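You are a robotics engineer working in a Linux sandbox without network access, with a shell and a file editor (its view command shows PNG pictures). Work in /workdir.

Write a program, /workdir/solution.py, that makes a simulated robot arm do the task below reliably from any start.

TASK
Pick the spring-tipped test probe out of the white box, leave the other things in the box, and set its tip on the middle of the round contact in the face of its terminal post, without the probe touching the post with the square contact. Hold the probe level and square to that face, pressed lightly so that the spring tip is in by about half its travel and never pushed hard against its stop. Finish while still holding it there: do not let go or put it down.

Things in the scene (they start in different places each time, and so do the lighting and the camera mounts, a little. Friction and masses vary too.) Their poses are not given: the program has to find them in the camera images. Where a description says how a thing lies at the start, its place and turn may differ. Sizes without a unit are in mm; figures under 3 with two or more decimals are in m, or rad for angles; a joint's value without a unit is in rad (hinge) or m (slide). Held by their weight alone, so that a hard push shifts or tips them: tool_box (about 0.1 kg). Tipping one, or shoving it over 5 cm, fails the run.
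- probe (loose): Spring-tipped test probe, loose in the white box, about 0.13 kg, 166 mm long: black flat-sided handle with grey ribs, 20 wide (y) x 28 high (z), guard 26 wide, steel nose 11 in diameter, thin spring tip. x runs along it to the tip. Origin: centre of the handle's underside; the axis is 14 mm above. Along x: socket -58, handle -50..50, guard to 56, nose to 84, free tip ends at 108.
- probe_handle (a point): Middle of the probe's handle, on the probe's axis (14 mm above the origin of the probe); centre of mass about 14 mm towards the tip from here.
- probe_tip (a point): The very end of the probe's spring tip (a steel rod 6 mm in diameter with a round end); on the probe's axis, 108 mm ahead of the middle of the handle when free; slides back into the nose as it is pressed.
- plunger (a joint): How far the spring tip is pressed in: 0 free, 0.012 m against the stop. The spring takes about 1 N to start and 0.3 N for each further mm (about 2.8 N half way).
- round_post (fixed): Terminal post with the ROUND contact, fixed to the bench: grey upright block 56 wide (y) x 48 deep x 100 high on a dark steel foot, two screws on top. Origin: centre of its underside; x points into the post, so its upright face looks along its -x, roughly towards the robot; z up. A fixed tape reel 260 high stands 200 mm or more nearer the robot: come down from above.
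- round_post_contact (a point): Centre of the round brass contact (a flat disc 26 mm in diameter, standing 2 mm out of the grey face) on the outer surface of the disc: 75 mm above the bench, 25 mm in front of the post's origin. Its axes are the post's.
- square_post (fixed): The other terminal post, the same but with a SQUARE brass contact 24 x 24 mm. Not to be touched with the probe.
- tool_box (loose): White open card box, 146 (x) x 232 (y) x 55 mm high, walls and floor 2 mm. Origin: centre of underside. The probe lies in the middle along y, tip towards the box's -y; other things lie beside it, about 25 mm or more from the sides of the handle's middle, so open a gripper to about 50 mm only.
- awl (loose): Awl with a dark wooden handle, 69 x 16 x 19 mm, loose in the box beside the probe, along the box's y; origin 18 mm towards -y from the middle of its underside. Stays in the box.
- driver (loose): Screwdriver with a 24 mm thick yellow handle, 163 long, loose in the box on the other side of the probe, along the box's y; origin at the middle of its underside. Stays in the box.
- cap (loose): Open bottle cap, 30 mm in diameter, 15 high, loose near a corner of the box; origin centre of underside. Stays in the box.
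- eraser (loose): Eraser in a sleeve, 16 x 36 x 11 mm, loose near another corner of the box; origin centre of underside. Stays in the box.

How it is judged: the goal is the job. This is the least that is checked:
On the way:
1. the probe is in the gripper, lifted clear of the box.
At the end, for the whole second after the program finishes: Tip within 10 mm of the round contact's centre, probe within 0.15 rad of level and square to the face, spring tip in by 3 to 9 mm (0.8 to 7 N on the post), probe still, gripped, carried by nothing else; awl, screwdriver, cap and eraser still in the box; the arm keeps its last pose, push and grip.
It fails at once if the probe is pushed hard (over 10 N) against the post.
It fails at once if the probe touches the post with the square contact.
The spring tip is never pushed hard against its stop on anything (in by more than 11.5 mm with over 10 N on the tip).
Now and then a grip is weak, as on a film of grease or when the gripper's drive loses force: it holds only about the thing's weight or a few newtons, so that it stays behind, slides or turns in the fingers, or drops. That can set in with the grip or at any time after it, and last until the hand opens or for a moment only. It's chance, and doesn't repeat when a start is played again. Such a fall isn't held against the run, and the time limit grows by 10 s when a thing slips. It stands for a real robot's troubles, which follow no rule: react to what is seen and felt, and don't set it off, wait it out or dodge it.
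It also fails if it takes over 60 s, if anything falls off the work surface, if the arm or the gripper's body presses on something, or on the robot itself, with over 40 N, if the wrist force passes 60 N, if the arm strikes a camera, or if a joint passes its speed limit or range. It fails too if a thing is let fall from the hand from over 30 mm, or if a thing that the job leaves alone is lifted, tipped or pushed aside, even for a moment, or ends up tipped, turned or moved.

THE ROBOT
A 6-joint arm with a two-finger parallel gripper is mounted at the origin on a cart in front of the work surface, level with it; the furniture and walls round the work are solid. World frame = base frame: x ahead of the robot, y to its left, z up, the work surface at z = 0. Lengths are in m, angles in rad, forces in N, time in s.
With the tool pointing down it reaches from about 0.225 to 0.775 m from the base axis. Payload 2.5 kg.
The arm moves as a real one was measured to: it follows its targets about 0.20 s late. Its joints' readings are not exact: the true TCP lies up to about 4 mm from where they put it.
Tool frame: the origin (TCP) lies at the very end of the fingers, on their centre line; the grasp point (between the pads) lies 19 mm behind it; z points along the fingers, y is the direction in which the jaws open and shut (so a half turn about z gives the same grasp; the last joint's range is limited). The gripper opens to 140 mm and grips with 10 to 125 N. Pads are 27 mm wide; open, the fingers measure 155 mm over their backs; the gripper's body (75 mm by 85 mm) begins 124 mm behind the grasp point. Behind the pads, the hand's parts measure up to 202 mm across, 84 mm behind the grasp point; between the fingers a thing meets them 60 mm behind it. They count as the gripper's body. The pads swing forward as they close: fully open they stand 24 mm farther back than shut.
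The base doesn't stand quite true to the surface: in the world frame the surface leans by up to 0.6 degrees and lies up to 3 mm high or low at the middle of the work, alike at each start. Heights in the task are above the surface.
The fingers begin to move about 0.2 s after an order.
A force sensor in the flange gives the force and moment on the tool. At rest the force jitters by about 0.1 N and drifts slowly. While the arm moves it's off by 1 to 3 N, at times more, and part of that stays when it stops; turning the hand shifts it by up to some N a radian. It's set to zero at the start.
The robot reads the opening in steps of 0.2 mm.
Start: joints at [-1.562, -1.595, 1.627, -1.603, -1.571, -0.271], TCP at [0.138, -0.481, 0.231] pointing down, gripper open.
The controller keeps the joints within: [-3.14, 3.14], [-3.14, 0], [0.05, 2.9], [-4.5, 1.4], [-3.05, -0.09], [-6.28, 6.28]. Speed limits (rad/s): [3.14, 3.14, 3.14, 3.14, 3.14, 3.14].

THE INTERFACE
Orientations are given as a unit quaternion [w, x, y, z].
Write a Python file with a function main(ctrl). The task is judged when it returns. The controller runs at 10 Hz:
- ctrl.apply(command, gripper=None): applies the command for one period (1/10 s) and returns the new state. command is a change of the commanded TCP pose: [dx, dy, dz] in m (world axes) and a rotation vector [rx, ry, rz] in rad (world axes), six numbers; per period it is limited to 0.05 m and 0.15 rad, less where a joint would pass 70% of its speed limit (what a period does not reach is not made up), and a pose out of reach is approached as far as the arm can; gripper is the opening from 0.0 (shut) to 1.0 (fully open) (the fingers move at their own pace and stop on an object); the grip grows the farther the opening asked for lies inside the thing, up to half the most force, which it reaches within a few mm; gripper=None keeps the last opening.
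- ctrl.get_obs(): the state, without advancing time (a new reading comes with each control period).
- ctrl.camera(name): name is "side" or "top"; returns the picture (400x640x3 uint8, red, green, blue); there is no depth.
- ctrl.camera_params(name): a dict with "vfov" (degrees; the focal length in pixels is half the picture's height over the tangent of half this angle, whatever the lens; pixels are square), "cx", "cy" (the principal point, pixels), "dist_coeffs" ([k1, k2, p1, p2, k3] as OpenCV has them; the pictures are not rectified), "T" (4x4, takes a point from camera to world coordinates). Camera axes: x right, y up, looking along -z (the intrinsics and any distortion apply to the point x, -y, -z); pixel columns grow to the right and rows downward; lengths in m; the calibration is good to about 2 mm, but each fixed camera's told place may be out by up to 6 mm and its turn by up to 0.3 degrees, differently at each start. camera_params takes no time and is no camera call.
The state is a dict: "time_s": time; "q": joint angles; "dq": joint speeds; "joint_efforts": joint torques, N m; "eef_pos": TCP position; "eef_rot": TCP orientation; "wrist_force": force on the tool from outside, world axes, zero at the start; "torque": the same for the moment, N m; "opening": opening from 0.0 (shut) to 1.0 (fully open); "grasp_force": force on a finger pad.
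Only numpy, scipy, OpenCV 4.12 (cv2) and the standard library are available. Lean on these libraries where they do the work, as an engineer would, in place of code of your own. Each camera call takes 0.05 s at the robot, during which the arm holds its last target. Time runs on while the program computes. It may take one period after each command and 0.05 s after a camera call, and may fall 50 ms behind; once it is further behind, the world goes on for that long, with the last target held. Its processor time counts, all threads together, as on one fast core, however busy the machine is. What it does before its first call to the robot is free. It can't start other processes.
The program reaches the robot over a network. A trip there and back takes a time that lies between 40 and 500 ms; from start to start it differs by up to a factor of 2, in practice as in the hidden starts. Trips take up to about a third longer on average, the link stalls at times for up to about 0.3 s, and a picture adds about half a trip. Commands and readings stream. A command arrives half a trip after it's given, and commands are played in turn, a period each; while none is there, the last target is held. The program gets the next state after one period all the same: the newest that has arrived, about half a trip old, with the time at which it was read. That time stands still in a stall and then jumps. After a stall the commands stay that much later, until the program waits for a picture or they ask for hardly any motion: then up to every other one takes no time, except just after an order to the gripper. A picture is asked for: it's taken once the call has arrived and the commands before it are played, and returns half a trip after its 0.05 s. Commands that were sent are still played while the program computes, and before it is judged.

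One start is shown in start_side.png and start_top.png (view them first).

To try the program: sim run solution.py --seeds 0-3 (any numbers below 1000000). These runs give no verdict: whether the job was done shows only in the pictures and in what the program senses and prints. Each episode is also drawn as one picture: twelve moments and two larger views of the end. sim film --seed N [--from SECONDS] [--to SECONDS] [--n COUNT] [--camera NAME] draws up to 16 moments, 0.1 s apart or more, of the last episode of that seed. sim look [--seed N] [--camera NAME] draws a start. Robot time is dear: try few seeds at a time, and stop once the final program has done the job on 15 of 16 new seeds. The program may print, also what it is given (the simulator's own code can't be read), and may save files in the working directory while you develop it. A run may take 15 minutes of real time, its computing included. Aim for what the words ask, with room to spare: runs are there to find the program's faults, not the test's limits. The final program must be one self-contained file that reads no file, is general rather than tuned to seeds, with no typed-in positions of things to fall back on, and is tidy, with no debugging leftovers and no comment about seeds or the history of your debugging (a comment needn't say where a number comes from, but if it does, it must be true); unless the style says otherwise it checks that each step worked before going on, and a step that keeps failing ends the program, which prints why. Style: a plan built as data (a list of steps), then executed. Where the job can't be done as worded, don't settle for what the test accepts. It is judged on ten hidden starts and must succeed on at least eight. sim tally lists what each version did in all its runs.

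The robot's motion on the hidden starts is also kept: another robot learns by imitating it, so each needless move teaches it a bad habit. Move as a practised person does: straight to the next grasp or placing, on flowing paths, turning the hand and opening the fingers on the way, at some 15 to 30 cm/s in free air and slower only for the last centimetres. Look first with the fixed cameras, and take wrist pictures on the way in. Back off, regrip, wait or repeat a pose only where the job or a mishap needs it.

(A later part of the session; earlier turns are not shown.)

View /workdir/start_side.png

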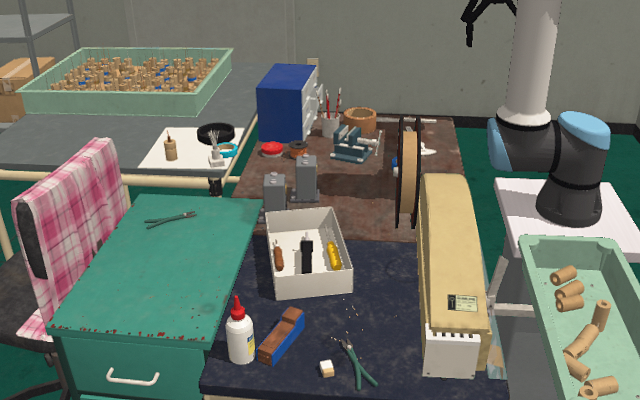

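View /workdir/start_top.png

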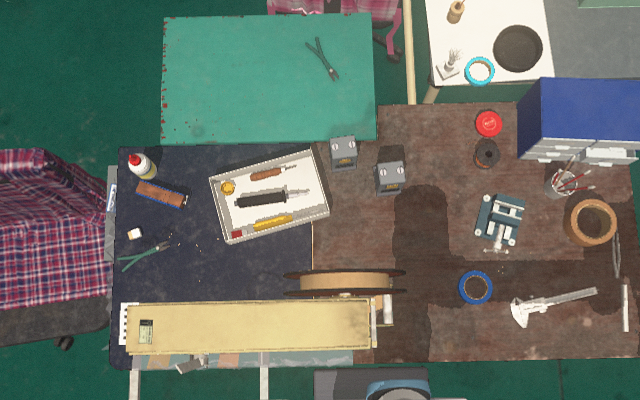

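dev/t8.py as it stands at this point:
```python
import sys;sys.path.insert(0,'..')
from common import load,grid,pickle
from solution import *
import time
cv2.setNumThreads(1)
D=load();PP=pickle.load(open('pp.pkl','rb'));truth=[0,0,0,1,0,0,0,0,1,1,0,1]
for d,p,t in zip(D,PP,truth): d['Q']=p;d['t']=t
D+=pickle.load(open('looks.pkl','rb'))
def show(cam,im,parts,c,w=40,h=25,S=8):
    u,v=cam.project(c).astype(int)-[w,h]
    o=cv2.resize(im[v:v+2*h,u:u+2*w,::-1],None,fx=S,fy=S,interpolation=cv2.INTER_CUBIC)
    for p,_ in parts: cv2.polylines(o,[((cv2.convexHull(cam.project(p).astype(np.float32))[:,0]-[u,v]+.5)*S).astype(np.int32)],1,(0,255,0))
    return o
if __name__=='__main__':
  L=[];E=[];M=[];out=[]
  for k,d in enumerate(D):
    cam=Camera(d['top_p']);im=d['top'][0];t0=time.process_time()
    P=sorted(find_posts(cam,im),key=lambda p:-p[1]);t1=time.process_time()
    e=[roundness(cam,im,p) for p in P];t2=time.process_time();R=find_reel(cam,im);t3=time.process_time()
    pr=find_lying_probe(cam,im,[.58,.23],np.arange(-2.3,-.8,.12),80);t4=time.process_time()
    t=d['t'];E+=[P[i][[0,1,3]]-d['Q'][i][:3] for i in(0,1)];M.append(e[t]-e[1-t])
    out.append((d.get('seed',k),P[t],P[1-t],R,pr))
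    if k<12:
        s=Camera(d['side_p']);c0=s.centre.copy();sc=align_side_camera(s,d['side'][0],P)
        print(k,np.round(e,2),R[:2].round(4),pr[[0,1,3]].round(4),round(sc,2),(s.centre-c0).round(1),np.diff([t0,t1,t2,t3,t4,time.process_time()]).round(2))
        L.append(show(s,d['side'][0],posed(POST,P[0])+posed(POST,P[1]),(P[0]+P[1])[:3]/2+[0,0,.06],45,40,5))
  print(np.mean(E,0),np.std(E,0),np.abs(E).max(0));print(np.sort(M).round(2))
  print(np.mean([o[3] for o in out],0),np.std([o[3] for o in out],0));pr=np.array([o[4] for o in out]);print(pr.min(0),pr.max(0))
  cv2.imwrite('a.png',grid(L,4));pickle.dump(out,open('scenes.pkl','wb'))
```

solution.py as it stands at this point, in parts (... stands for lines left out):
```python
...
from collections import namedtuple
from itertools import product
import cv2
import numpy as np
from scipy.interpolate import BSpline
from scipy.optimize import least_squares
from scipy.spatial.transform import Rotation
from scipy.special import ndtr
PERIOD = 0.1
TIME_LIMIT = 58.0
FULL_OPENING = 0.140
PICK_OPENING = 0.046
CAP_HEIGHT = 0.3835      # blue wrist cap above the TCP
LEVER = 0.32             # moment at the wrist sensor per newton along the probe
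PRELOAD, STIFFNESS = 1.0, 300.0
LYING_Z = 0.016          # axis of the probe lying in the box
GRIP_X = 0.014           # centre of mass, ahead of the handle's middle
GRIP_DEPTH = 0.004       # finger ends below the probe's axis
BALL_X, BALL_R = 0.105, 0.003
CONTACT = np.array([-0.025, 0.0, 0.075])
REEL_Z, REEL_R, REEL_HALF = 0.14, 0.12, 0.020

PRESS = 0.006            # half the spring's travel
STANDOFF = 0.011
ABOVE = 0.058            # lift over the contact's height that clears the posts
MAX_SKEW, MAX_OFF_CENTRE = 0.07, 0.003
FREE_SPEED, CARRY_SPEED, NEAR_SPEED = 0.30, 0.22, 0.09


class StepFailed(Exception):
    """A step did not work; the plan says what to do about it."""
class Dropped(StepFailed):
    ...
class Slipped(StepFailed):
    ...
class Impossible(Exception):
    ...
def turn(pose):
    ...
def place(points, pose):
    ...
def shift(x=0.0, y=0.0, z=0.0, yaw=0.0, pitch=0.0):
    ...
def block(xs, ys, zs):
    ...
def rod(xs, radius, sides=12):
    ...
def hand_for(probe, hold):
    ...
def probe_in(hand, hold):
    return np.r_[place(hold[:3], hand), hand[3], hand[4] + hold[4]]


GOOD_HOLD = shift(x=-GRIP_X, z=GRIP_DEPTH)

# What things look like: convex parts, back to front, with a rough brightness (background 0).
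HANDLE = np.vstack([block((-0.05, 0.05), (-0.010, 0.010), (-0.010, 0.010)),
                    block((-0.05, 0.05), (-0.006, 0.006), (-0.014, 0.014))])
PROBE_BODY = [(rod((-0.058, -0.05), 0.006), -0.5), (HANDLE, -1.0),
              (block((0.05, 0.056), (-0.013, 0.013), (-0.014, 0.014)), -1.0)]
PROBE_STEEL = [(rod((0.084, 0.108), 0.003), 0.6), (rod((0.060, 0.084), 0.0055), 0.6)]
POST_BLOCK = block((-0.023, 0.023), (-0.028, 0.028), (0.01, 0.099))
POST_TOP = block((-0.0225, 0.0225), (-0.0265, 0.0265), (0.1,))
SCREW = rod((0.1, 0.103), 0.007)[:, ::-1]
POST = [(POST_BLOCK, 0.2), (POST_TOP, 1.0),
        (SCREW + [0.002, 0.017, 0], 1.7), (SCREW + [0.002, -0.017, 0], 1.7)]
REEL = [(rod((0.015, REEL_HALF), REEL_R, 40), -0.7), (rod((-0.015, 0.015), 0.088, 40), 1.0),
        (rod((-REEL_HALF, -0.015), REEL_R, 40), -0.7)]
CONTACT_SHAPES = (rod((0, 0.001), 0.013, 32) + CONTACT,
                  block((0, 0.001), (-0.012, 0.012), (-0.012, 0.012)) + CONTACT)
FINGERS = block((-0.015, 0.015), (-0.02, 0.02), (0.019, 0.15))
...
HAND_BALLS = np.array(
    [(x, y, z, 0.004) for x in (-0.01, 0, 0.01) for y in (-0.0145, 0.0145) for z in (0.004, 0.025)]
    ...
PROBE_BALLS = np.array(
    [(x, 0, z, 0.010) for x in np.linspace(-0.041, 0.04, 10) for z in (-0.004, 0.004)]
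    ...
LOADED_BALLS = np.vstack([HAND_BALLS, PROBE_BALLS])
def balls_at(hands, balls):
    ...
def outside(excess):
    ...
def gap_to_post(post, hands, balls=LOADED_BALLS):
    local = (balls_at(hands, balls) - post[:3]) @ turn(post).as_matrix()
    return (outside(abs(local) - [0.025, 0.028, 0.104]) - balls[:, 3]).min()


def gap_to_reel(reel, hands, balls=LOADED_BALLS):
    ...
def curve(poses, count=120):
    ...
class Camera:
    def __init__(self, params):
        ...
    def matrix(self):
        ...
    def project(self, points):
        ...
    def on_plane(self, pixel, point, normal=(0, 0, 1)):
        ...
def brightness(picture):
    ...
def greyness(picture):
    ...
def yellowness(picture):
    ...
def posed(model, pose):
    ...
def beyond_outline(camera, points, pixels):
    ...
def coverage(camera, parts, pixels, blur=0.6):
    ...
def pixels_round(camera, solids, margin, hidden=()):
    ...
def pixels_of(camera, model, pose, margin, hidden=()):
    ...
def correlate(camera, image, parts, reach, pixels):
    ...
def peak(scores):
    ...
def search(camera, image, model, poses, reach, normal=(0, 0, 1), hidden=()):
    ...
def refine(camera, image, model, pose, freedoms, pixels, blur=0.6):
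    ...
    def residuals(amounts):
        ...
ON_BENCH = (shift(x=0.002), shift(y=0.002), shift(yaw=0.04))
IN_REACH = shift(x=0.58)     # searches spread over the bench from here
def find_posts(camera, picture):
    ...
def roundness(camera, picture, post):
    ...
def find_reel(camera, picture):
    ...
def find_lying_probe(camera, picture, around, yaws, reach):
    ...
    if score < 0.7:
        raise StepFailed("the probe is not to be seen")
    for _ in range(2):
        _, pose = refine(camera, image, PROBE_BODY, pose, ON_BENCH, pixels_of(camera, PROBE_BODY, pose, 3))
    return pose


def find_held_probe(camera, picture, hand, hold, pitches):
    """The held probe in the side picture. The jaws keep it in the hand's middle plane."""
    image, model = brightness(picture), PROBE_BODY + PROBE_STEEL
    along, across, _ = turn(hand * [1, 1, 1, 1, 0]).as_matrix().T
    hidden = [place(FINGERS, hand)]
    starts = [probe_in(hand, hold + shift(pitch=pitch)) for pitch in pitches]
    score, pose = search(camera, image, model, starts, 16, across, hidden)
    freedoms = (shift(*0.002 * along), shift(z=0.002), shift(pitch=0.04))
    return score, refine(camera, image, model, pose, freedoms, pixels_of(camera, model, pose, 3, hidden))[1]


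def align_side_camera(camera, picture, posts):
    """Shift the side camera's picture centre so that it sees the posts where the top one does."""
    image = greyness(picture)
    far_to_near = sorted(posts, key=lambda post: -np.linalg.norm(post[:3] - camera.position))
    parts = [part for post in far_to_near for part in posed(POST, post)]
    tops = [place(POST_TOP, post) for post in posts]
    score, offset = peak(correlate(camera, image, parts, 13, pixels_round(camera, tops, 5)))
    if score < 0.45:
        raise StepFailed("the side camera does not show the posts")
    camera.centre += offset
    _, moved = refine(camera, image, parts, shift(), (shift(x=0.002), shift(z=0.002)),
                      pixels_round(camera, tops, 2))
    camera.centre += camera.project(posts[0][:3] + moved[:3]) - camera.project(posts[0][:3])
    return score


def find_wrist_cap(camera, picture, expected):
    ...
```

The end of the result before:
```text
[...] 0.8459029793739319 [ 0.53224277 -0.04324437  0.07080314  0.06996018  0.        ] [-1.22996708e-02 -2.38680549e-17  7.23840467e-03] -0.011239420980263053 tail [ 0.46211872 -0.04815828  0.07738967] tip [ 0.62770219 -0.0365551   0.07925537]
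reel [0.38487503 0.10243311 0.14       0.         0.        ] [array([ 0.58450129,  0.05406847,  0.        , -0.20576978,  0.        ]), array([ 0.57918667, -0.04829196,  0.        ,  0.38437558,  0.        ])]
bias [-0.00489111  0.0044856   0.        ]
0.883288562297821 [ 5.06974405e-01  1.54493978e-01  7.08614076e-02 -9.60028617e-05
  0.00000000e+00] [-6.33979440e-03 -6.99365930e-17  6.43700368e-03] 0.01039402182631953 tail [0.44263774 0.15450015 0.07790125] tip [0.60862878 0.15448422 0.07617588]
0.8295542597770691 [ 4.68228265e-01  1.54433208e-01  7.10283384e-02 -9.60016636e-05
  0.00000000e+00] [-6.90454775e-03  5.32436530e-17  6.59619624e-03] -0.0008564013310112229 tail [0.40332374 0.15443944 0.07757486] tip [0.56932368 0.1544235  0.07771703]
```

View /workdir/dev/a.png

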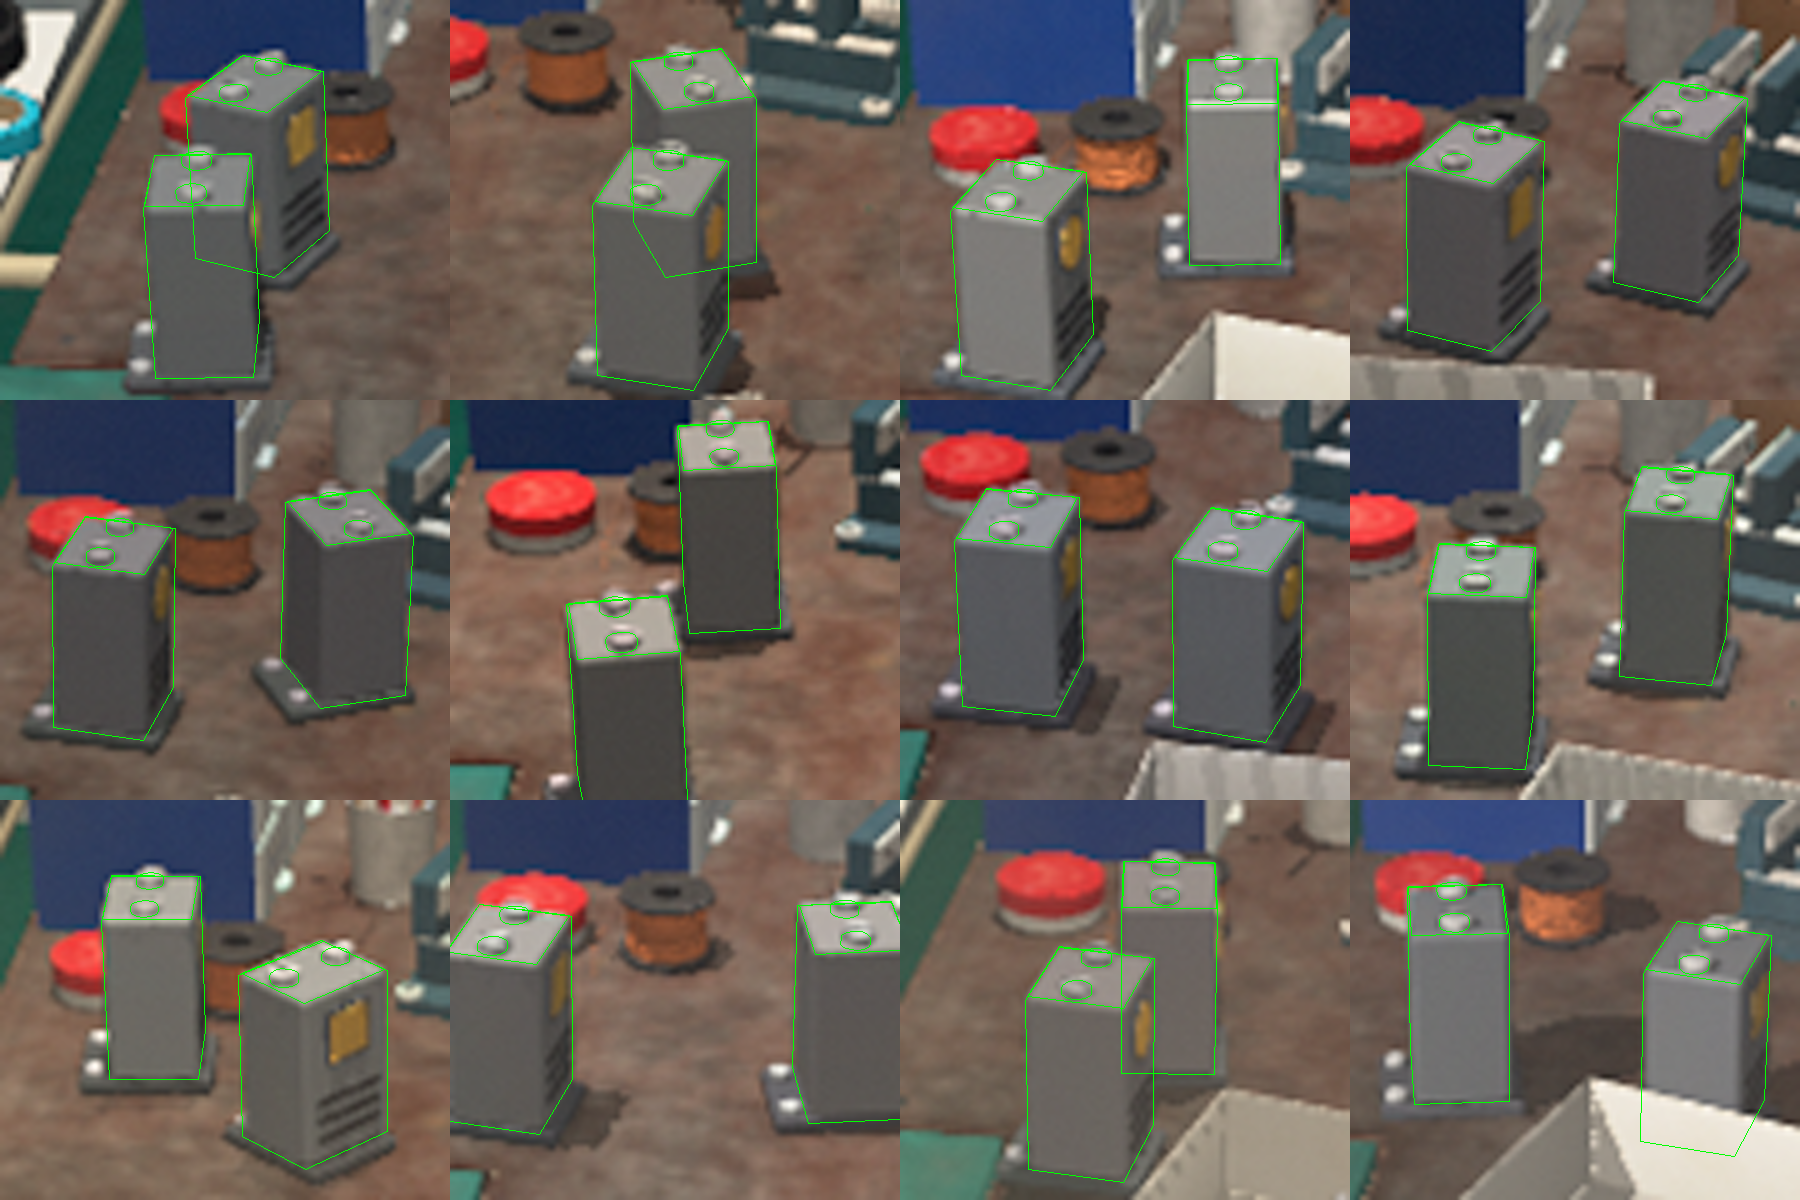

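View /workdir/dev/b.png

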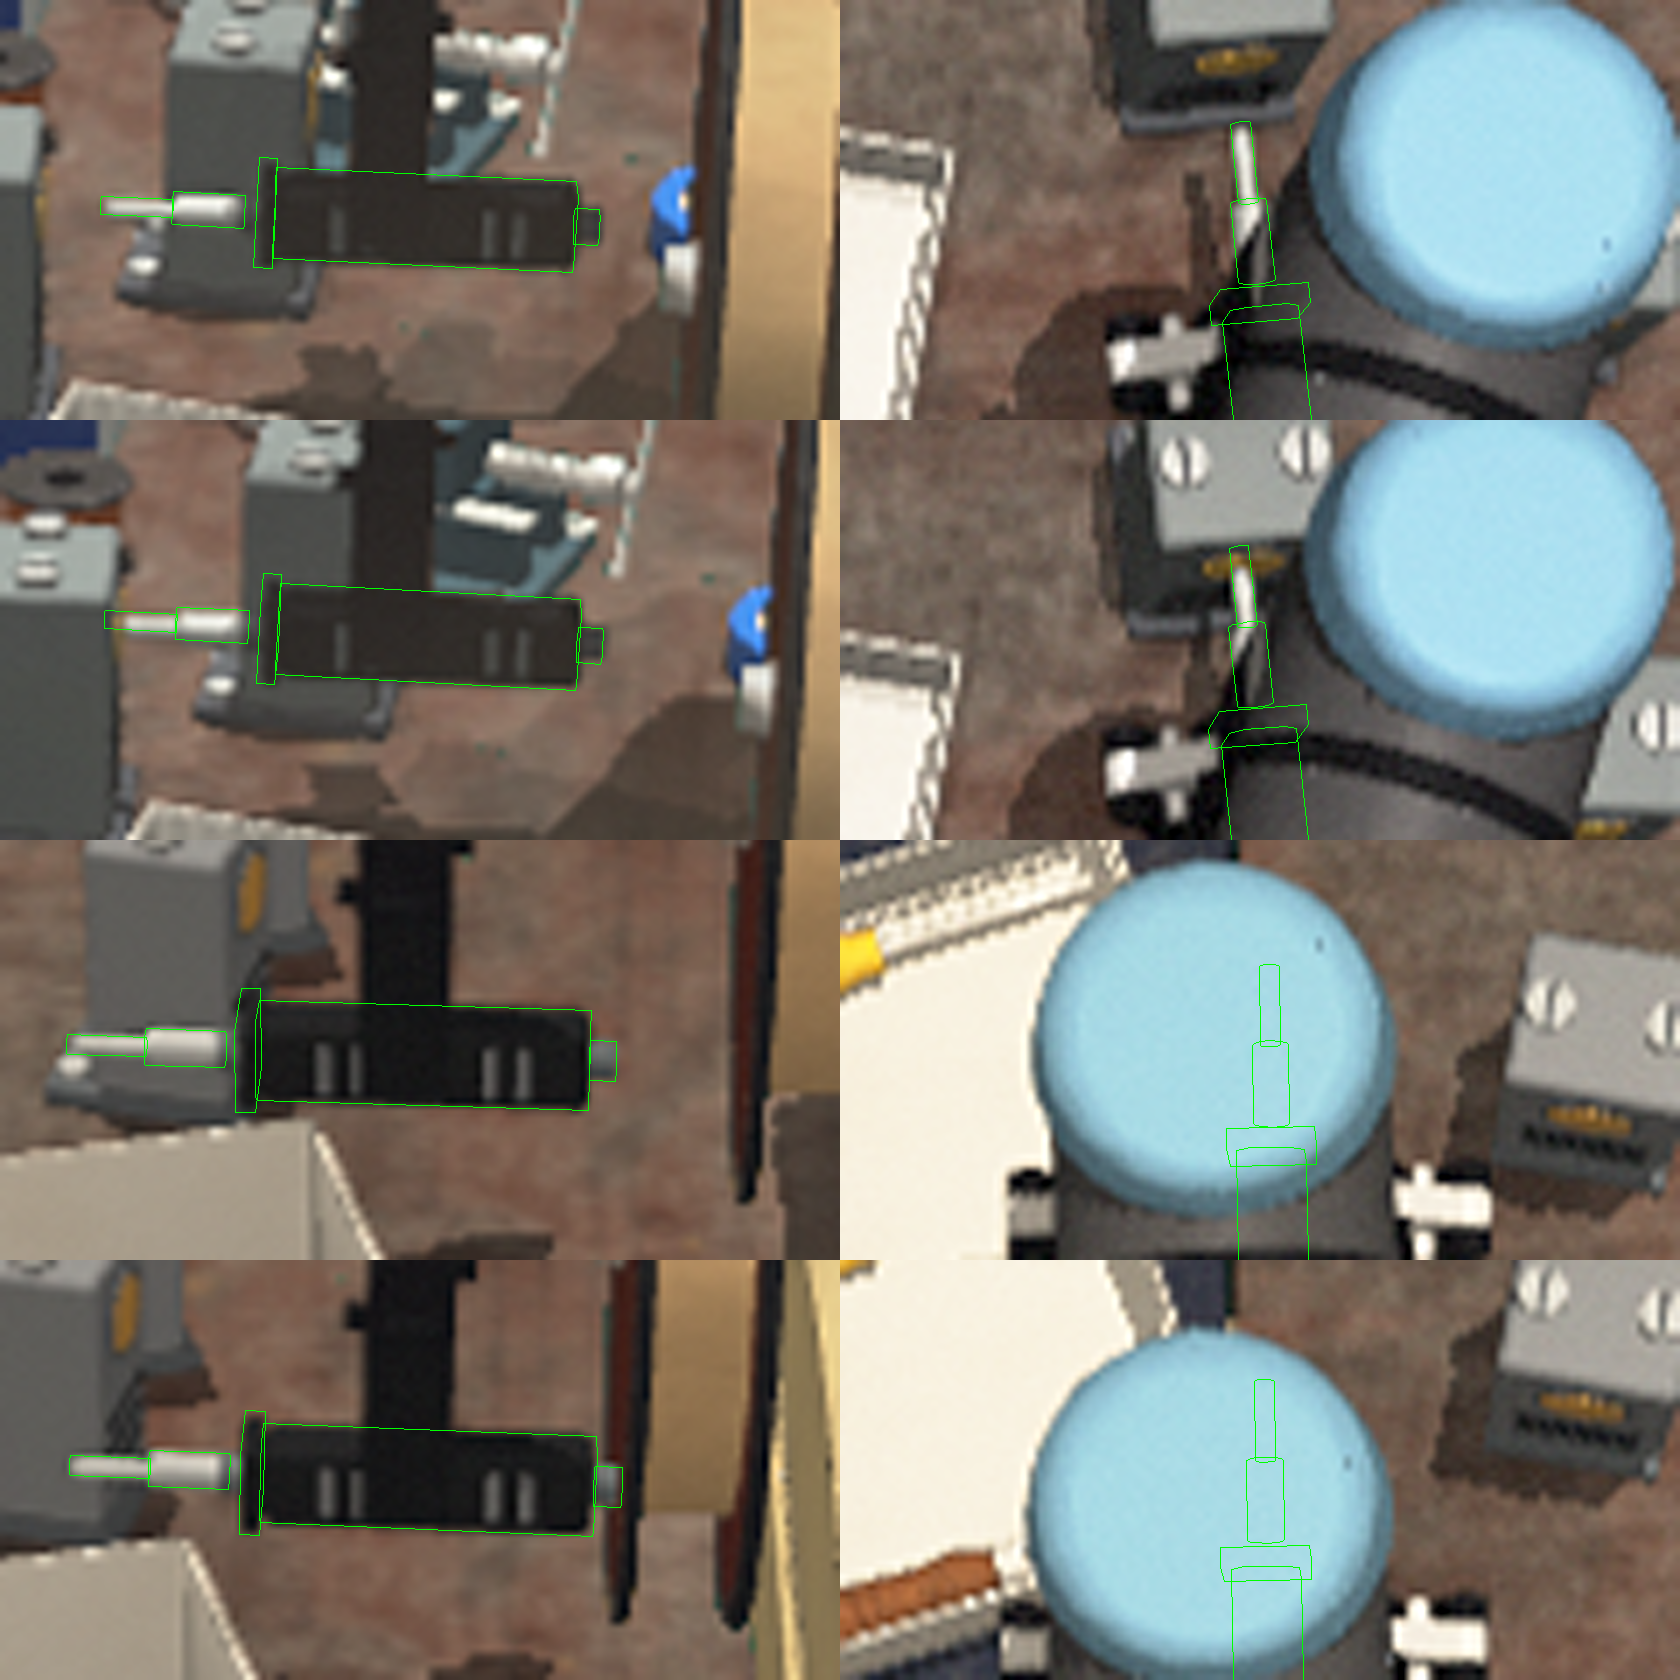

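```bash
cd /workdir; python3 - <<'E'
s=open('solution.py').read()
s=s.replace("rod((0.1, 0.103), 0.007)","rod((0.1, 0.104), 0.007)").replace("[0.002, 0.017, 0]","[0.003, 0.017, 0]").replace("[0.002, -0.017, 0]","[0.003, -0.017, 0]")
s=s.replace("[0.025, 0.028, 0.104]","[0.025, 0.028, 0.105]").replace("parts, 13, pixels_round","parts, 15, pixels_round").replace("STANDOFF = 0.011\n","")
s=s.replace('''camera.project(posts[0][:3])
    return score
''','''camera.project(posts[0][:3])
''')
s=s.replace("def find_held_probe(camera, picture, hand, hold, pitches):","def find_held_probe(camera, picture, hand, hold, pitches, hidden):").replace("    hidden = [place(FINGERS, hand)]\n","    hidden = [place(FINGERS, hand), *hidden]\n")
s+='''

# ---------------------------------------------------------------- finding room

Approach = namedtuple("Approach", "entry pressed final depth")


def probe_on_contact(post, skew, off_centre, depth):
    """The probe's pose with its tip on the contact; a negative depth is a gap."""
    pose = np.r_[place(CONTACT + [-BALL_R, off_centre, 0], post), post[3] + skew, 0]
    pose[:3] = place([depth - BALL_X, 0, 0], pose)
    return pose


def plan_approach(post, other_post, reel):
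    """How to get the probe on to the contact, clear of the other post and the reel.

    It ends square and centred unless that leaves too little room. Where there is no room
    to come down square, it comes down turned and then swings about its tip.
    """
    least, ample = np.array([0.0025, 0.0]), np.array([0.008, 0.004])

    def gaps(probes):
        hands = np.array([hand_for(probe, GOOD_HOLD) for probe in probes])
        return np.array([gap_to_post(other_post, hands), gap_to_reel(reel, hands)])

    def endings():
        yield 0.0, 0.0, PRESS
        yield from product(np.linspace(-MAX_SKEW, MAX_SKEW, 9), (-MAX_OFF_CENTRE, 0, MAX_OFF_CENTRE),
                           (PRESS, PRESS + 0.001))

    options = []
    for skew, off_centre, depth in endings():
        room = np.minimum(gaps([probe_on_contact(post, skew, off_centre, depth)]), ample)
        cost = ((skew / MAX_SKEW) ** 2 + 0.5 * (off_centre / MAX_OFF_CENTRE) ** 2 + 300 * (depth - PRESS)
                + 4 * (((ample - room) / (ample - least)) ** 2).sum())
        options.append((cost, skew, off_centre, depth, room))
        if cost == 0:
            break
    roomy = sorted((option for option in options if (option[4] >= least).all()), key=lambda option: option[0])
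    if not roomy:
        room = options[0][4]
        culprit = "the post with the square contact" if room[0] < least[0] else "the tape reel"
        raise Impossible(f"{culprit} stands where the probe must be to sit square on the round contact "
                         f"(clearance {1000 * room.min():.0f} mm)")

    swings = sorted(np.arange(-7, 8) / 10, key=abs)
    for _, skew, off_centre, depth, room in roomy[:4]:
        for swing, standoff in product(swings, (0.010, 0.006)):
            entry = probe_on_contact(post, skew + swing, off_centre, -standoff)
            way_down = gaps(np.linspace(entry, entry + shift(z=ABOVE), 5))
            if (way_down < [min(room[0] - 0.001, 0.006), 0.005]).any():
                continue
            arc = [probe_on_contact(post, skew + part, off_centre, depth) for part in np.linspace(swing, 0, 12)]
            if (gaps([*np.linspace(entry, arc[0], 4), *arc]) >= room - 0.001).all():
                if skew or off_centre:
                    print(f"little room: the probe will sit {abs(skew):.2f} rad off square "
                          f"and {1000 * abs(off_centre):.0f} mm off centre")
                return Approach(entry, arc[0], arc, depth)
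    raise Impossible("there is no way in to the round contact between the reel and the other post")


# ---------------------------------------------------------------- the arm

class Arm:
    def __init__(self, ctrl):
        self.ctrl = ctrl
        self.state = ctrl.get_obs()
        self.offset = shift()    # from the robot's own readings to the top camera's world
        tool_x = Rotation.from_quat(np.roll(self.state["eef_rot"], -1)).apply([1, 0, 0])
        self.command = np.r_[self.state["eef_pos"], np.arctan2(tool_x[1], tool_x[0]), 0]
        self.tare()

    @property
    def target(self):
        return self.command + self.offset

    @property
    def pose(self):
        return np.r_[self.state["eef_pos"], self.command[3:]] + self.offset

    @property
    def opening(self):
        return self.state["opening"] * FULL_OPENING

    @property
    def force(self):
        return self.state["wrist_force"] - self.zero_force

    @property
    def push(self):
        """Force of the fingers' end forwards and to the right; the moment is the quieter signal."""
        roll, pitch, _ = turn(self.command).inv().apply(self.state["torque"] - self.zero_moment)
        return np.array([pitch, roll]) / LEVER

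    def tare(self):
        self.zero_force, self.zero_moment = np.array(self.state["wrist_force"]), np.array(self.state["torque"])

    def step(self, pose=None, opening=None):
        command = self.command if pose is None else pose - self.offset
        change = np.r_[command[:3] - self.command[:3], (turn(command) * turn(self.command).inv()).as_rotvec()]
        self.state = self.ctrl.apply(change, None if opening is None else opening / FULL_OPENING)
        self.command = command

    def follow(self, path, speed, watch=None, opening=None, braking=0.45):
        """Run along a dense path, easing in and out. Stops early, returning True, if watch() does."""
        lengths = np.linalg.norm(np.diff(path, axis=0) * [1, 1, 1, 0.2, 0.2], axis=1)
        along = np.r_[0, np.cumsum(lengths)]
        done = pace = 0.0
        while done < along[-1]:
            can_stop = np.sqrt((braking * PERIOD / 2) ** 2 + 2 * braking * (along[-1] - done)) - braking * PERIOD / 2
            pace = min(speed, pace + 0.6 * PERIOD, max(can_stop, 0.01))
            done += pace * PERIOD
            self.step(np.array([np.interp(done, along, column) for column in path.T]), opening)
            if watch and watch():
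                return True
        return False

    def move(self, poses, speed, **options):
        return self.follow(curve([self.target, *poses]), speed, **options)

    def arrive(self, watch=None, within=0.001):
        """Let the arm, which lags, catch up with its target."""
        for _ in range(15):
            if np.linalg.norm(self.pose - self.target) < within:
                return False
            self.step()
            if watch and watch():
                return True
        raise StepFailed("the arm does not get to its target")

    def picture(self, name):
        picture = self.ctrl.camera(name)
        self.state = self.ctrl.get_obs()
        return picture


# ---------------------------------------------------------------- the steps

class Job:
    def __init__(self, ctrl):
        self.arm = Arm(ctrl)
        self.top, self.side = (Camera(ctrl.camera_params(name)) for name in ("top", "side"))
        self.post = self.other_post = self.reel = self.approach = None
        self.lying = None        # where the probe is to be picked up
        self.hold = GOOD_HOLD
        self.way_out = []        # stretches of path that lead back up from the contact

    def route(self, lead_in, lead_out, balls, margin):
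        """A path between two runs of poses, bowed away from the reel as far as need be."""
        def gap(hands):
            return gap_to_reel(self.reel, hands, balls)

        first, last = lead_in[-1], lead_out[0]
        margin = min(margin, gap(np.array([*lead_in, *lead_out])) - 0.001)
        for bow in np.arange(0, 0.36, 0.02):
            path = curve([*lead_in, (first + last) / 2 + shift(x=bow), *lead_out])
            if gap(path) >= margin:
                return path
        raise Impossible("there is no path round the reel")

    def check_held(self):
        if self.arm.opening < 0.010:
            raise Dropped("the probe has left the fingers")

    def check_free(self):
        self.check_held()
        if np.linalg.norm(self.arm.push) > 1.5 or self.arm.force[2] > 4:
            raise StepFailed("the probe met something on the way down")

    def bumped(self):
        return self.arm.force[2] > 6

    def survey(self):
        top, side = self.arm.picture("top"), self.arm.picture("side")
        posts = find_posts(self.top, top)
        scores = [roundness(self.top, top, post) for post in posts]
        if abs(scores[0] - scores[1]) < 0.02:
            raise StepFailed("the round contact can't be told from the square one")
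        self.other_post, self.post = (posts[i] for i in np.argsort(scores))
        self.reel = find_reel(self.top, top)
        self.approach = plan_approach(self.post, self.other_post, self.reel)
        self.lying = find_lying_probe(self.top, top, IN_REACH + shift(y=0.23), np.arange(-2.3, -0.8, 0.12), 80)
        align_side_camera(self.side, side, posts)

    def reach(self):
        """Bring the open fingers to just above the box, over the handle."""
        hover = hand_for(self.lying, GOOD_HOLD) + shift(z=0.052)
        path = self.route([self.arm.target], [hover + shift(z=0.13), hover], HAND_BALLS, 0.04)
        self.arm.follow(path, FREE_SPEED, opening=PICK_OPENING)
        self.arm.arrive()

    def sight_hand(self):
        picture = self.arm.picture("top")
        cap = self.arm.pose[:3] + [0, 0, CAP_HEIGHT]
        self.arm.offset = self.arm.offset + shift(*(find_wrist_cap(self.top, picture, cap) - cap))

    def lower(self):
        grip = hand_for(self.lying, GOOD_HOLD)
        halfway = grip + shift(z=0.6 * (self.arm.target[2] - grip[2]))
        self.arm.tare()
        if (self.arm.move([halfway, grip], NEAR_SPEED, watch=self.bumped, braking=0.2)
                or self.arm.arrive(self.bumped, 0.004)):
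            self.arm.move([self.arm.pose + shift(z=0.01)], NEAR_SPEED)
            raise Dropped("the fingers met something on the way to the handle")

    def grasp(self):
        self.hold, last = GOOD_HOLD, np.inf
        for _ in range(15):
            self.arm.step(opening=0.0)
            self.check_held()
            if self.arm.state["grasp_force"] > 30 and abs(self.arm.opening - last) < 0.001:
                if self.arm.opening > 0.032:
                    raise Dropped("the fingers did not close on the handle")
                return
            last = self.arm.opening
        raise StepFailed("the grip is weak")

    def open_fingers(self):
        for _ in range(15):
            self.arm.step(opening=PICK_OPENING)
            if self.arm.opening > PICK_OPENING - 0.004:
                return
        raise StepFailed("the fingers do not open")

    def carry(self):
        """Straight up out of the box, then over the posts to above the way in."""
        start = self.arm.target
        above = hand_for(self.approach.entry, self.hold) + shift(z=ABOVE)
        rise = above[2] - start[2]
        path = self.route([start, start + shift(z=0.55 * rise), start + shift(z=rise)], [above], LOADED_BALLS, 0.015)
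        self.arm.follow(path, CARRY_SPEED, watch=self.check_held)
        self.arm.arrive(self.check_held)

    def sight_probe(self):
        """Measure how the probe sits in the fingers."""
        picture = self.arm.picture("side")
        self.check_held()
        hand = self.arm.pose
        hidden = [place(REEL[0][0], self.reel)]
        if self.other_post[1] > hand[1] and hand[2] < 0.1:
            hidden.append(place(POST_BLOCK, self.other_post))
        score, probe = find_held_probe(self.side, picture, hand, self.hold, (-0.08, 0, 0.08), hidden)
        if score < 0.7 or abs(probe[4]) > 0.06:
            score, probe = find_held_probe(self.side, picture, hand, GOOD_HOLD, np.arange(-1.6, 1.61, 0.1), hidden)
        if score < 0.55:
            raise Slipped("the probe is not to be seen in the fingers")
        self.hold = np.r_[turn(hand).inv().apply(probe[:3] - hand[:3]), 0, probe[4] - hand[4]]
        moved = abs(self.hold - GOOD_HOLD)
        if moved[0] > 0.015 or moved[2] > 0.009 or moved[4] > 0.06:
            raise Slipped("the probe has shifted in the fingers")
        if self.arm.state["grasp_force"] < 30:
            raise Slipped("the grip has gone weak")
        return probe

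    def come_down(self):
        entry = hand_for(self.approach.entry, self.hold)
        self.way_out = [np.linspace(entry, self.arm.target, 2)]
        self.arm.tare()
        self.arm.move([entry + shift(z=0.8 * ABOVE), entry], NEAR_SPEED, watch=self.check_free, braking=0.2)

    def press(self):
        """Creep forward until the spring's force says that the tip is in far enough.

        The target never leads the last reading by much more than that depth, so a late
        reading cannot drive the tip against its stop.
        """
        entry, depth = self.arm.target, self.approach.depth
        axis = shift(*turn(self.approach.entry).apply([1, 0, 0]))
        expected = (self.approach.pressed - self.approach.entry) @ axis
        sent, goal, touched = 0.0, expected + 0.006, False
        for _ in range(60):
            self.check_held()
            reached, (force, sideways) = (self.arm.pose - entry) @ axis, self.arm.push
            if force > 4.5 or abs(sideways) > 3:
                raise StepFailed("the probe is pushing on something hard")
            if force > 0.7 * PRELOAD:
                touched = True
                goal = reached + depth - (force - PRELOAD) / STIFFNESS
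                if abs(goal - reached) < 0.0007 and abs(goal - sent) < 0.0004:
                    return
            if reached > expected + 0.005:
                raise Slipped("the probe gives way in the fingers" if touched else "the tip finds no contact")
            sent += np.clip(min(goal, reached + depth + 0.001) - sent, -0.0016, 0.0016)
            self.arm.step(entry + sent * axis)
        raise Slipped("the spring's force does not settle")

    def swing_square(self):
        """Turn about the tip, if the probe had to come in at an angle."""
        arc = np.array([hand_for(probe, self.hold) for probe in self.approach.final])
        arc += self.arm.target - arc[0]

        def watch():
            self.check_held()
            if self.arm.push[0] < 0.5:
                raise StepFailed("the push on the contact was lost while turning")

        self.way_out.insert(0, arc[::-1])
        self.arm.follow(arc, 0.07, watch=watch, braking=0.08)
        self.arm.arrive(watch, 0.0005)

    def confirm(self):
        """See that the tip is on the contact's middle, and feel that the push is right and steady."""
        before = self.arm.push[0]
        probe = self.sight_probe()
        tip = place([BALL_X + BALL_R - self.approach.depth, 0, 0], probe)
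        miss = np.linalg.norm((turn(self.post).inv().apply(tip - self.post[:3]) - CONTACT)[1:])
        self.arm.step()
        self.check_held()
        force = self.arm.push[0]
        depth = (force - PRELOAD) / STIFFNESS
        if miss > 0.006 or abs(probe[4]) > 0.06:
            raise Slipped("the tip is off the middle of the contact")
        if abs(depth - PRESS) > 0.002 or abs(force - before) > 0.25:
            raise Slipped(f"the push does not hold ({force:.1f} N)")
        print(f"holding: tip in by {1000 * depth:.1f} mm ({force:.1f} N), "
              f"{1000 * miss:.1f} mm from the middle, {abs(probe[4]):.2f} rad off level")

    def withdraw(self):
        """Back off the contact and up, the way the probe came."""
        *swings, way_up = self.way_out or [[]]
        for arc in swings:
            self.arm.follow(arc, 0.07)
        if len(way_up):
            entry, above = way_up
            self.arm.move([entry, entry, above], NEAR_SPEED)
        self.way_out = []

    def put_back(self):
        """Lay the probe down where it was picked up, and set the hand for a fresh grip."""
        self.check_held()
        tilt = np.clip(self.hold[4], -0.6, 0.6)
        probe = self.lying + shift(pitch=self.hold[4] - tilt)
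        probe[2] += self.lying[2] - 0.014 - min(
            place(points, probe)[:, 2].min() for points, _ in PROBE_BODY + PROBE_STEEL)
        down = hand_for(probe, self.hold)
        path = self.route([self.arm.target], [down + shift(z=0.13), down + shift(z=0.07), down + shift(z=0.025)],
                          LOADED_BALLS, 0.015)
        self.arm.follow(path, CARRY_SPEED, watch=self.check_held)
        self.arm.arrive(self.check_held, 0.003)
        self.arm.tare()

        def landed():
            return self.arm.force[2] > 1.5

        if self.arm.move([down - shift(z=0.004)], 0.02, watch=landed) or self.arm.arrive(landed):
            self.arm.step(self.arm.pose)
        self.open_fingers()
        if abs(probe[4]) > 0.05:
            raise Dropped("the probe could not be laid down level")

    def clear_view(self):
        """Take the arm out of the top camera's way."""
        start = self.arm.target
        up = shift(*start[:2], max(start[2], 0.16), start[3])
        aside = shift(0.54, min(start[1], self.lying[1]) - 0.26, 0.22, start[3])
        self.arm.follow(self.route([start, up], [aside], HAND_BALLS, 0.03), FREE_SPEED, opening=PICK_OPENING)
        self.arm.arrive(within=0.02)

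    def find_again(self):
        picture = self.arm.picture("top")
        self.lying = find_lying_probe(self.top, picture, IN_REACH + shift(y=0.1), np.arange(-np.pi, np.pi, 0.13), 140)


# A step that fails runs the remedy for its kind of failure; the plan then resumes at the named step.
Step = namedtuple("Step", "name action remedies")
Remedy = namedtuple("Remedy", "steps resume")

LOOK_AGAIN = Remedy([Job.withdraw, Job.clear_view, Job.find_again], "reach")
REGRIP = Remedy([Job.withdraw, Job.put_back], "lower")
REALIGN = Remedy([Job.withdraw], "sight probe")
WHILE_HOLDING = {Dropped: LOOK_AGAIN, Slipped: REGRIP, StepFailed: REALIGN}

PLAN = [
    Step("survey", Job.survey, {StepFailed: Remedy([], "survey")}),
    Step("reach", Job.reach, {StepFailed: LOOK_AGAIN}),
    Step("sight hand", Job.sight_hand, {StepFailed: Remedy([], "sight hand")}),
    Step("lower", Job.lower, {Dropped: LOOK_AGAIN}),
    Step("grasp", Job.grasp, {Dropped: LOOK_AGAIN, StepFailed: Remedy([Job.open_fingers], "grasp")}),
    Step("carry", Job.carry, {Dropped: LOOK_AGAIN}),
    Step("sight probe", Job.sight_probe, WHILE_HOLDING),
    Step("come down", Job.come_down, WHILE_HOLDING),
    Step("press", Job.press, WHILE_HOLDING),
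    Step("swing square", Job.swing_square, WHILE_HOLDING),
    Step("confirm", Job.confirm, WHILE_HOLDING),
]
MAX_FAILURES = 3


def execute(job, plan):
    names = [step.name for step in plan]
    failures = dict.fromkeys(names, 0)
    index, pending = 0, []
    while index < len(plan):
        step = plan[index]
        if job.arm.state["time_s"] > TIME_LIMIT:
            raise Impossible(f"out of time at '{step.name}'")
        try:
            if pending:
                pending.pop(0)(job)
            else:
                step.action(job)
                index += 1
        except StepFailed as failure:
            print(f"{job.arm.state['time_s']:.1f} s, {step.name}: {failure}")
            failures[step.name] += 1
            remedy = step.remedies.get(type(failure))
            if remedy is None or failures[step.name] >= MAX_FAILURES:
                raise Impossible(f"'{step.name}' keeps failing: {failure}") from None
            index, pending = names.index(remedy.resume), list(remedy.steps)


def main(ctrl):
    try:
        execute(Job(ctrl), PLAN)
    except Impossible as reason:
        print(f"job not done: {reason}")
'''
open('solution.py','w').write(s)
E
cd dev; cat > t10.py <<'E'
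import sys;sys.path.insert(0,'..')
from solution import *
import pickle,time
for seed,p,o,r,pr in pickle.load(open('scenes.pkl','rb')):
    t=time.time()
    try:
        a=plan_approach(p,o,r);h=hand_for(a.final[-1],GOOD_HOLD)
        j=Job.__new__(Job);j.reel=r;st=hand_for(pr,GOOD_HOLD);ab=hand_for(a.entry,GOOD_HOLD)+shift(z=ABOVE);rise=ab[2]-st[2]
        path=j.route([st,st+shift(z=.55*rise),st+shift(z=rise)],[ab],LOADED_BALLS,.015)
        p2=j.route([shift(.138,-.48,.231,-1.29)],[st+shift(z=.182),st+shift(z=.052)],HAND_BALLS,.04)
        print(seed,'swing %.2f depth %.0f gaps %.1f %.1f'%(a.entry[3]-a.final[-1][3],a.depth*1e3,1e3*gap_to_post(o,h),1e3*gap_to_reel(r,h)),'carry gaps %.0f %.0f xmax %.2f'%(1e3*min(gap_to_post(o,path),gap_to_post(p,path)),1e3*gap_to_reel(r,path),path[:,0].max()),'reach %.2f %.0f'%(np.linalg.norm(np.diff(p2[:,:3],axis=0),axis=1).sum(),1e3*min(gap_to_post(o,p2,HAND_BALLS),gap_to_post(p,p2,HAND_BALLS))),'t %.2f'%(time.time()-t))
    except Impossible as e: print(seed,'XX',e)
E
python3 t10.py
```

```text
0 swing 0.00 depth 6 gaps 65.3 111.0 carry gaps 28 83 xmax 0.58 reach 0.96 181 t 0.01
little room: the probe will sit 0.07 rad off square and 3 mm off centre
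1 swing -0.30 depth 7 gaps 75.8 1.9 carry gaps 26 6 xmax 0.57 reach 0.97 102 t 0.02
2 swing 0.00 depth 6 gaps 93.0 98.9 carry gaps 28 82 xmax 0.57 reach 0.84 140 t 0.01
3 swing 0.00 depth 6 gaps 89.6 51.2 carry gaps 25 17 xmax 0.66 reach 0.88 126 t 0.02
4 swing 0.00 depth 6 gaps 8.2 103.5 carry gaps 25 83 xmax 0.57 reach 0.90 130 t 0.01
5 swing 0.00 depth 6 gaps 120.1 66.7 carry gaps 25 51 xmax 0.59 reach 0.96 126 t 0.01
6 XX the tape reel stands where the probe must be to sit square on the round contact (clearance -13 mm)
7 swing 0.00 depth 6 gaps 37.3 64.2 carry gaps 26 40 xmax 0.55 reach 0.86 131 t 0.01
8 swing 0.00 depth 6 gaps 32.4 176.1 carry gaps 14 107 xmax 0.61 reach 0.90 137 t 0.01
9 swing 0.00 depth 6 gaps 151.6 42.8 carry gaps 18 21 xmax 0.58 reach 0.92 111 t 0.02
10 swing 0.00 depth 6 gaps 75.5 81.3 carry gaps 28 61 xmax 0.57 reach 0.85 105 t 0.01
little room: the probe will sit 0.07 rad off square and 3 mm off centre
11 swing 0.00 depth 6 gaps 6.7 130.9 carry gaps 14 90 xmax 0.58 reach 0.86 98 t 0.02
little room: the probe will sit 0.07 rad off square and 3 mm off centre
100 swing -0.10 depth 6 gaps 5.5 102.2 carry gaps 27 83 xmax 0.57 reach 0.92 115 t 0.02
101 swing 0.00 depth 6 gaps 7.7 139.3 carry gaps 25 113 xmax 0.61 reach 0.88 137 t 0.02
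102 swing 0.20 depth 6 gaps 84.1 7.1 carry gaps 14 11 xmax 0.69 reach 0.87 98 t 0.02
103 swing 0.00 depth 6 gaps 34.5 78.5 carry gaps 28 55 xmax 0.55 reach 0.92 107 t 0.01
104 swing 0.00 depth 6 gaps 167.7 113.1 carry gaps 25 38 xmax 0.57 reach 0.92 161 t 0.01
105 swing 0.00 depth 6 gaps 178.2 58.5 carry gaps 25 17 xmax 0.57 reach 0.87 119 t 0.02
106 swing 0.10 depth 6 gaps 88.9 13.9 carry gaps 14 19 xmax 0.63 reach 0.92 104 t 0.03
107 swing 0.00 depth 6 gaps 46.3 42.9 carry gaps 24 26 xmax 0.58 reach 0.92 101 t 0.01
108 swing 0.00 depth 6 gaps 54.4 64.6 carry gaps 25 46 xmax 0.62 reach 0.88 126 t 0.01
109 XX the post with the square contact stands where the probe must be to sit square on the round contact (clearance -17 mm)
110 swing 0.00 depth 6 gaps 100.6 64.0 carry gaps 26 22 xmax 0.53 reach 0.90 139 t 0.01
111 swing 0.00 depth 6 gaps 91.2 38.7 carry gaps 28 23 xmax 0.55 reach 0.92 134 t 0.01
112 swing 0.00 depth 6 gaps 98.5 38.0 carry gaps 21 16 xmax 0.62 reach 0.88 131 t 0.02
113 swing 0.00 depth 6 gaps 78.1 121.2 carry gaps 28 50 xmax 0.59 reach 0.83 133 t 0.01
114 swing 0.00 depth 6 gaps 47.9 95.7 carry gaps 28 80 xmax 0.61 reach 0.87 120 t 0.01
115 XX the post with the square contact stands where the probe must be to sit square on the round contact (clearance -34 mm)
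116 swing 0.00 depth 6 gaps 90.2 81.2 carry gaps 14 24 xmax 0.59 reach 0.95 97 t 0.01
117 XX there is no path round the reel
118 swing 0.00 depth 6 gaps 118.7 85.2 carry gaps 25 15 xmax 0.57 reach 0.90 151 t 0.01
119 swing 0.00 depth 6 gaps 117.0 126.5 carry gaps 25 41 xmax 0.54 reach 0.94 140 t 0.01
120 swing 0.00 depth 6 gaps 71.9 100.9 carry gaps 26 28 xmax 0.51 reach 0.94 126 t 0.02
little room: the probe will sit 0.07 rad off square and 3 mm off centre
121 swing -0.30 depth 7 gaps 74.8 2.6 carry gaps 25 9 xmax 0.59 reach 0.85 104 t 0.02
122 swing 0.00 depth 6 gaps 196.8 113.9 carry gaps 28 65 xmax 0.58 reach 0.91 132 t 0.01
123 swing 0.00 depth 6 gaps 88.6 125.6 carry gaps 25 69 xmax 0.59 reach 0.85 127 t 0.01
little room: the probe will sit 0.02 rad off square and 0 mm off centre
124 swing 0.00 depth 6 gaps 8.3 81.7 carry gaps 25 62 xmax 0.58 reach 0.94 118 t 0.02
125 swing 0.00 depth 6 gaps 103.8 24.3 carry gaps 25 9 xmax 0.54 reach 0.93 110 t 0.01
126 swing 0.00 depth 6 gaps 87.3 162.0 carry gaps 18 58 xmax 0.57 reach 0.90 120 t 0.01
127 swing 0.00 depth 6 gaps 81.4 40.1 carry gaps 25 24 xmax 0.55 reach 0.86 121 t 0.01
128 XX the tape reel stands where the probe must be to sit square on the round contact (clearance -24 mm)
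129 swing 0.00 depth 6 gaps 133.0 107.6 carry gaps 25 19 xmax 0.51 reach 0.95 111 t 0.02
130 swing 0.00 depth 6 gaps 72.3 72.5 carry gaps 21 16 xmax 0.59 reach 0.85 98 t 0.01
131 XX the post with the square contact stands where the probe must be to sit square on the round contact (clearance -27 mm)
132 XX the tape reel stands where the probe must be to sit square on the round contact (clearance -7 mm)
133 swing 0.00 depth 6 gaps 96.3 146.4 carry gaps 14 63 xmax 0.58 reach 0.88 99 t 0.01
134 swing 0.40 depth 6 gaps 50.8 5.2 carry gaps 15 9 xmax 0.61 reach 0.93 100 t 0.02
135 XX the tape reel stands where the probe must be to sit square on the round contact (clearance -22 mm)
136 swing 0.00 depth 6 gaps 148.5 27.6 carry gaps 15 16 xmax 0.67 reach 0.89 113 t 0.03
137 swing 0.00 depth 6 gaps 80.4 152.3 carry gaps 14 67 xmax 0.57 reach 0.90 97 t 0.01
138 XX the tape reel stands where the probe must be to sit square on the round contact (clearance -29 mm)
139 swing 0.40 depth 6 gaps 107.4 8.9 carry gaps 14 19 xmax 0.57 reach 0.88 98 t 0.02
140 swing 0.00 depth 6 gaps 50.3 134.1 carry gaps 20 85 xmax 0.57 reach 0.89 126 t 0.01
141 swing 0.00 depth 6 gaps 32.4 132.8 carry gaps 14 74 xmax 0.57 reach 0.88 110 t 0.01
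142 swing 0.00 depth 6 gaps 102.3 113.4 carry gaps 27 80 xmax 0.58 reach 0.95 171 t 0.01
143 XX the tape reel stands where the probe must be to sit square on the round contact (clearance -21 mm)
144 XX there is no way in to the round contact between the reel and the other post
145 swing 0.00 depth 6 gaps 91.1 121.3 carry gaps 26 44 xmax 0.58 reach 0.93 162 t 0.01
146 swing 0.00 depth 6 gaps 132.4 31.6 carry gaps 14 15 xmax 0.68 reach 0.89 104 t 0.03
147 swing 0.00 depth 6 gaps 50.4 78.1 carry gaps 25 47 xmax 0.61 reach 0.86 128 t 0.01
148 swing 0.00 depth 6 gaps 60.9 118.0 carry gaps 28 75 xmax 0.58 reach 0.86 159 t 0.01
149 swing 0.00 depth 6 gaps 75.2 106.4 carry gaps 25 57 xmax 0.62 reach 0.87 120 t 0.01
150 XX the tape reel stands where the probe must be to sit square on the round contact (clearance -12 mm)
151 swing 0.00 depth 6 gaps 95.6 107.3 carry gaps 28 86 xmax 0.58 reach 0.88 123 t 0.01
152 swing 0.00 depth 6 gaps 85.9 48.6 carry gaps 28 31 xmax 0.53 reach 0.86 139 t 0.01
153 swing 0.00 depth 6 gaps 98.9 28.5 carry gaps 25 7 xmax 0.51 reach 0.91 131 t 0.02
154 swing 0.20 depth 6 gaps 90.6 9.8 carry gaps 14 15 xmax 0.74 reach 0.87 122 t 0.04
155 swing 0.00 depth 6 gaps 35.8 132.4 carry gaps 14 73 xmax 0.56 reach 0.87 115 t 0.01
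156 swing 0.00 depth 6 gaps 107.0 133.7 carry gaps 25 50 xmax 0.54 reach 0.87 133 t 0.01
157 XX there is no path round the reel
158 swing 0.20 depth 6 gaps 148.2 5.2 carry gaps 19 5 xmax 0.59 reach 0.96 111 t 0.02
159 swing 0.00 depth 6 gaps 102.4 32.9 carry gaps 25 17 xmax 0.59 reach 0.93 122 t 0.01
```

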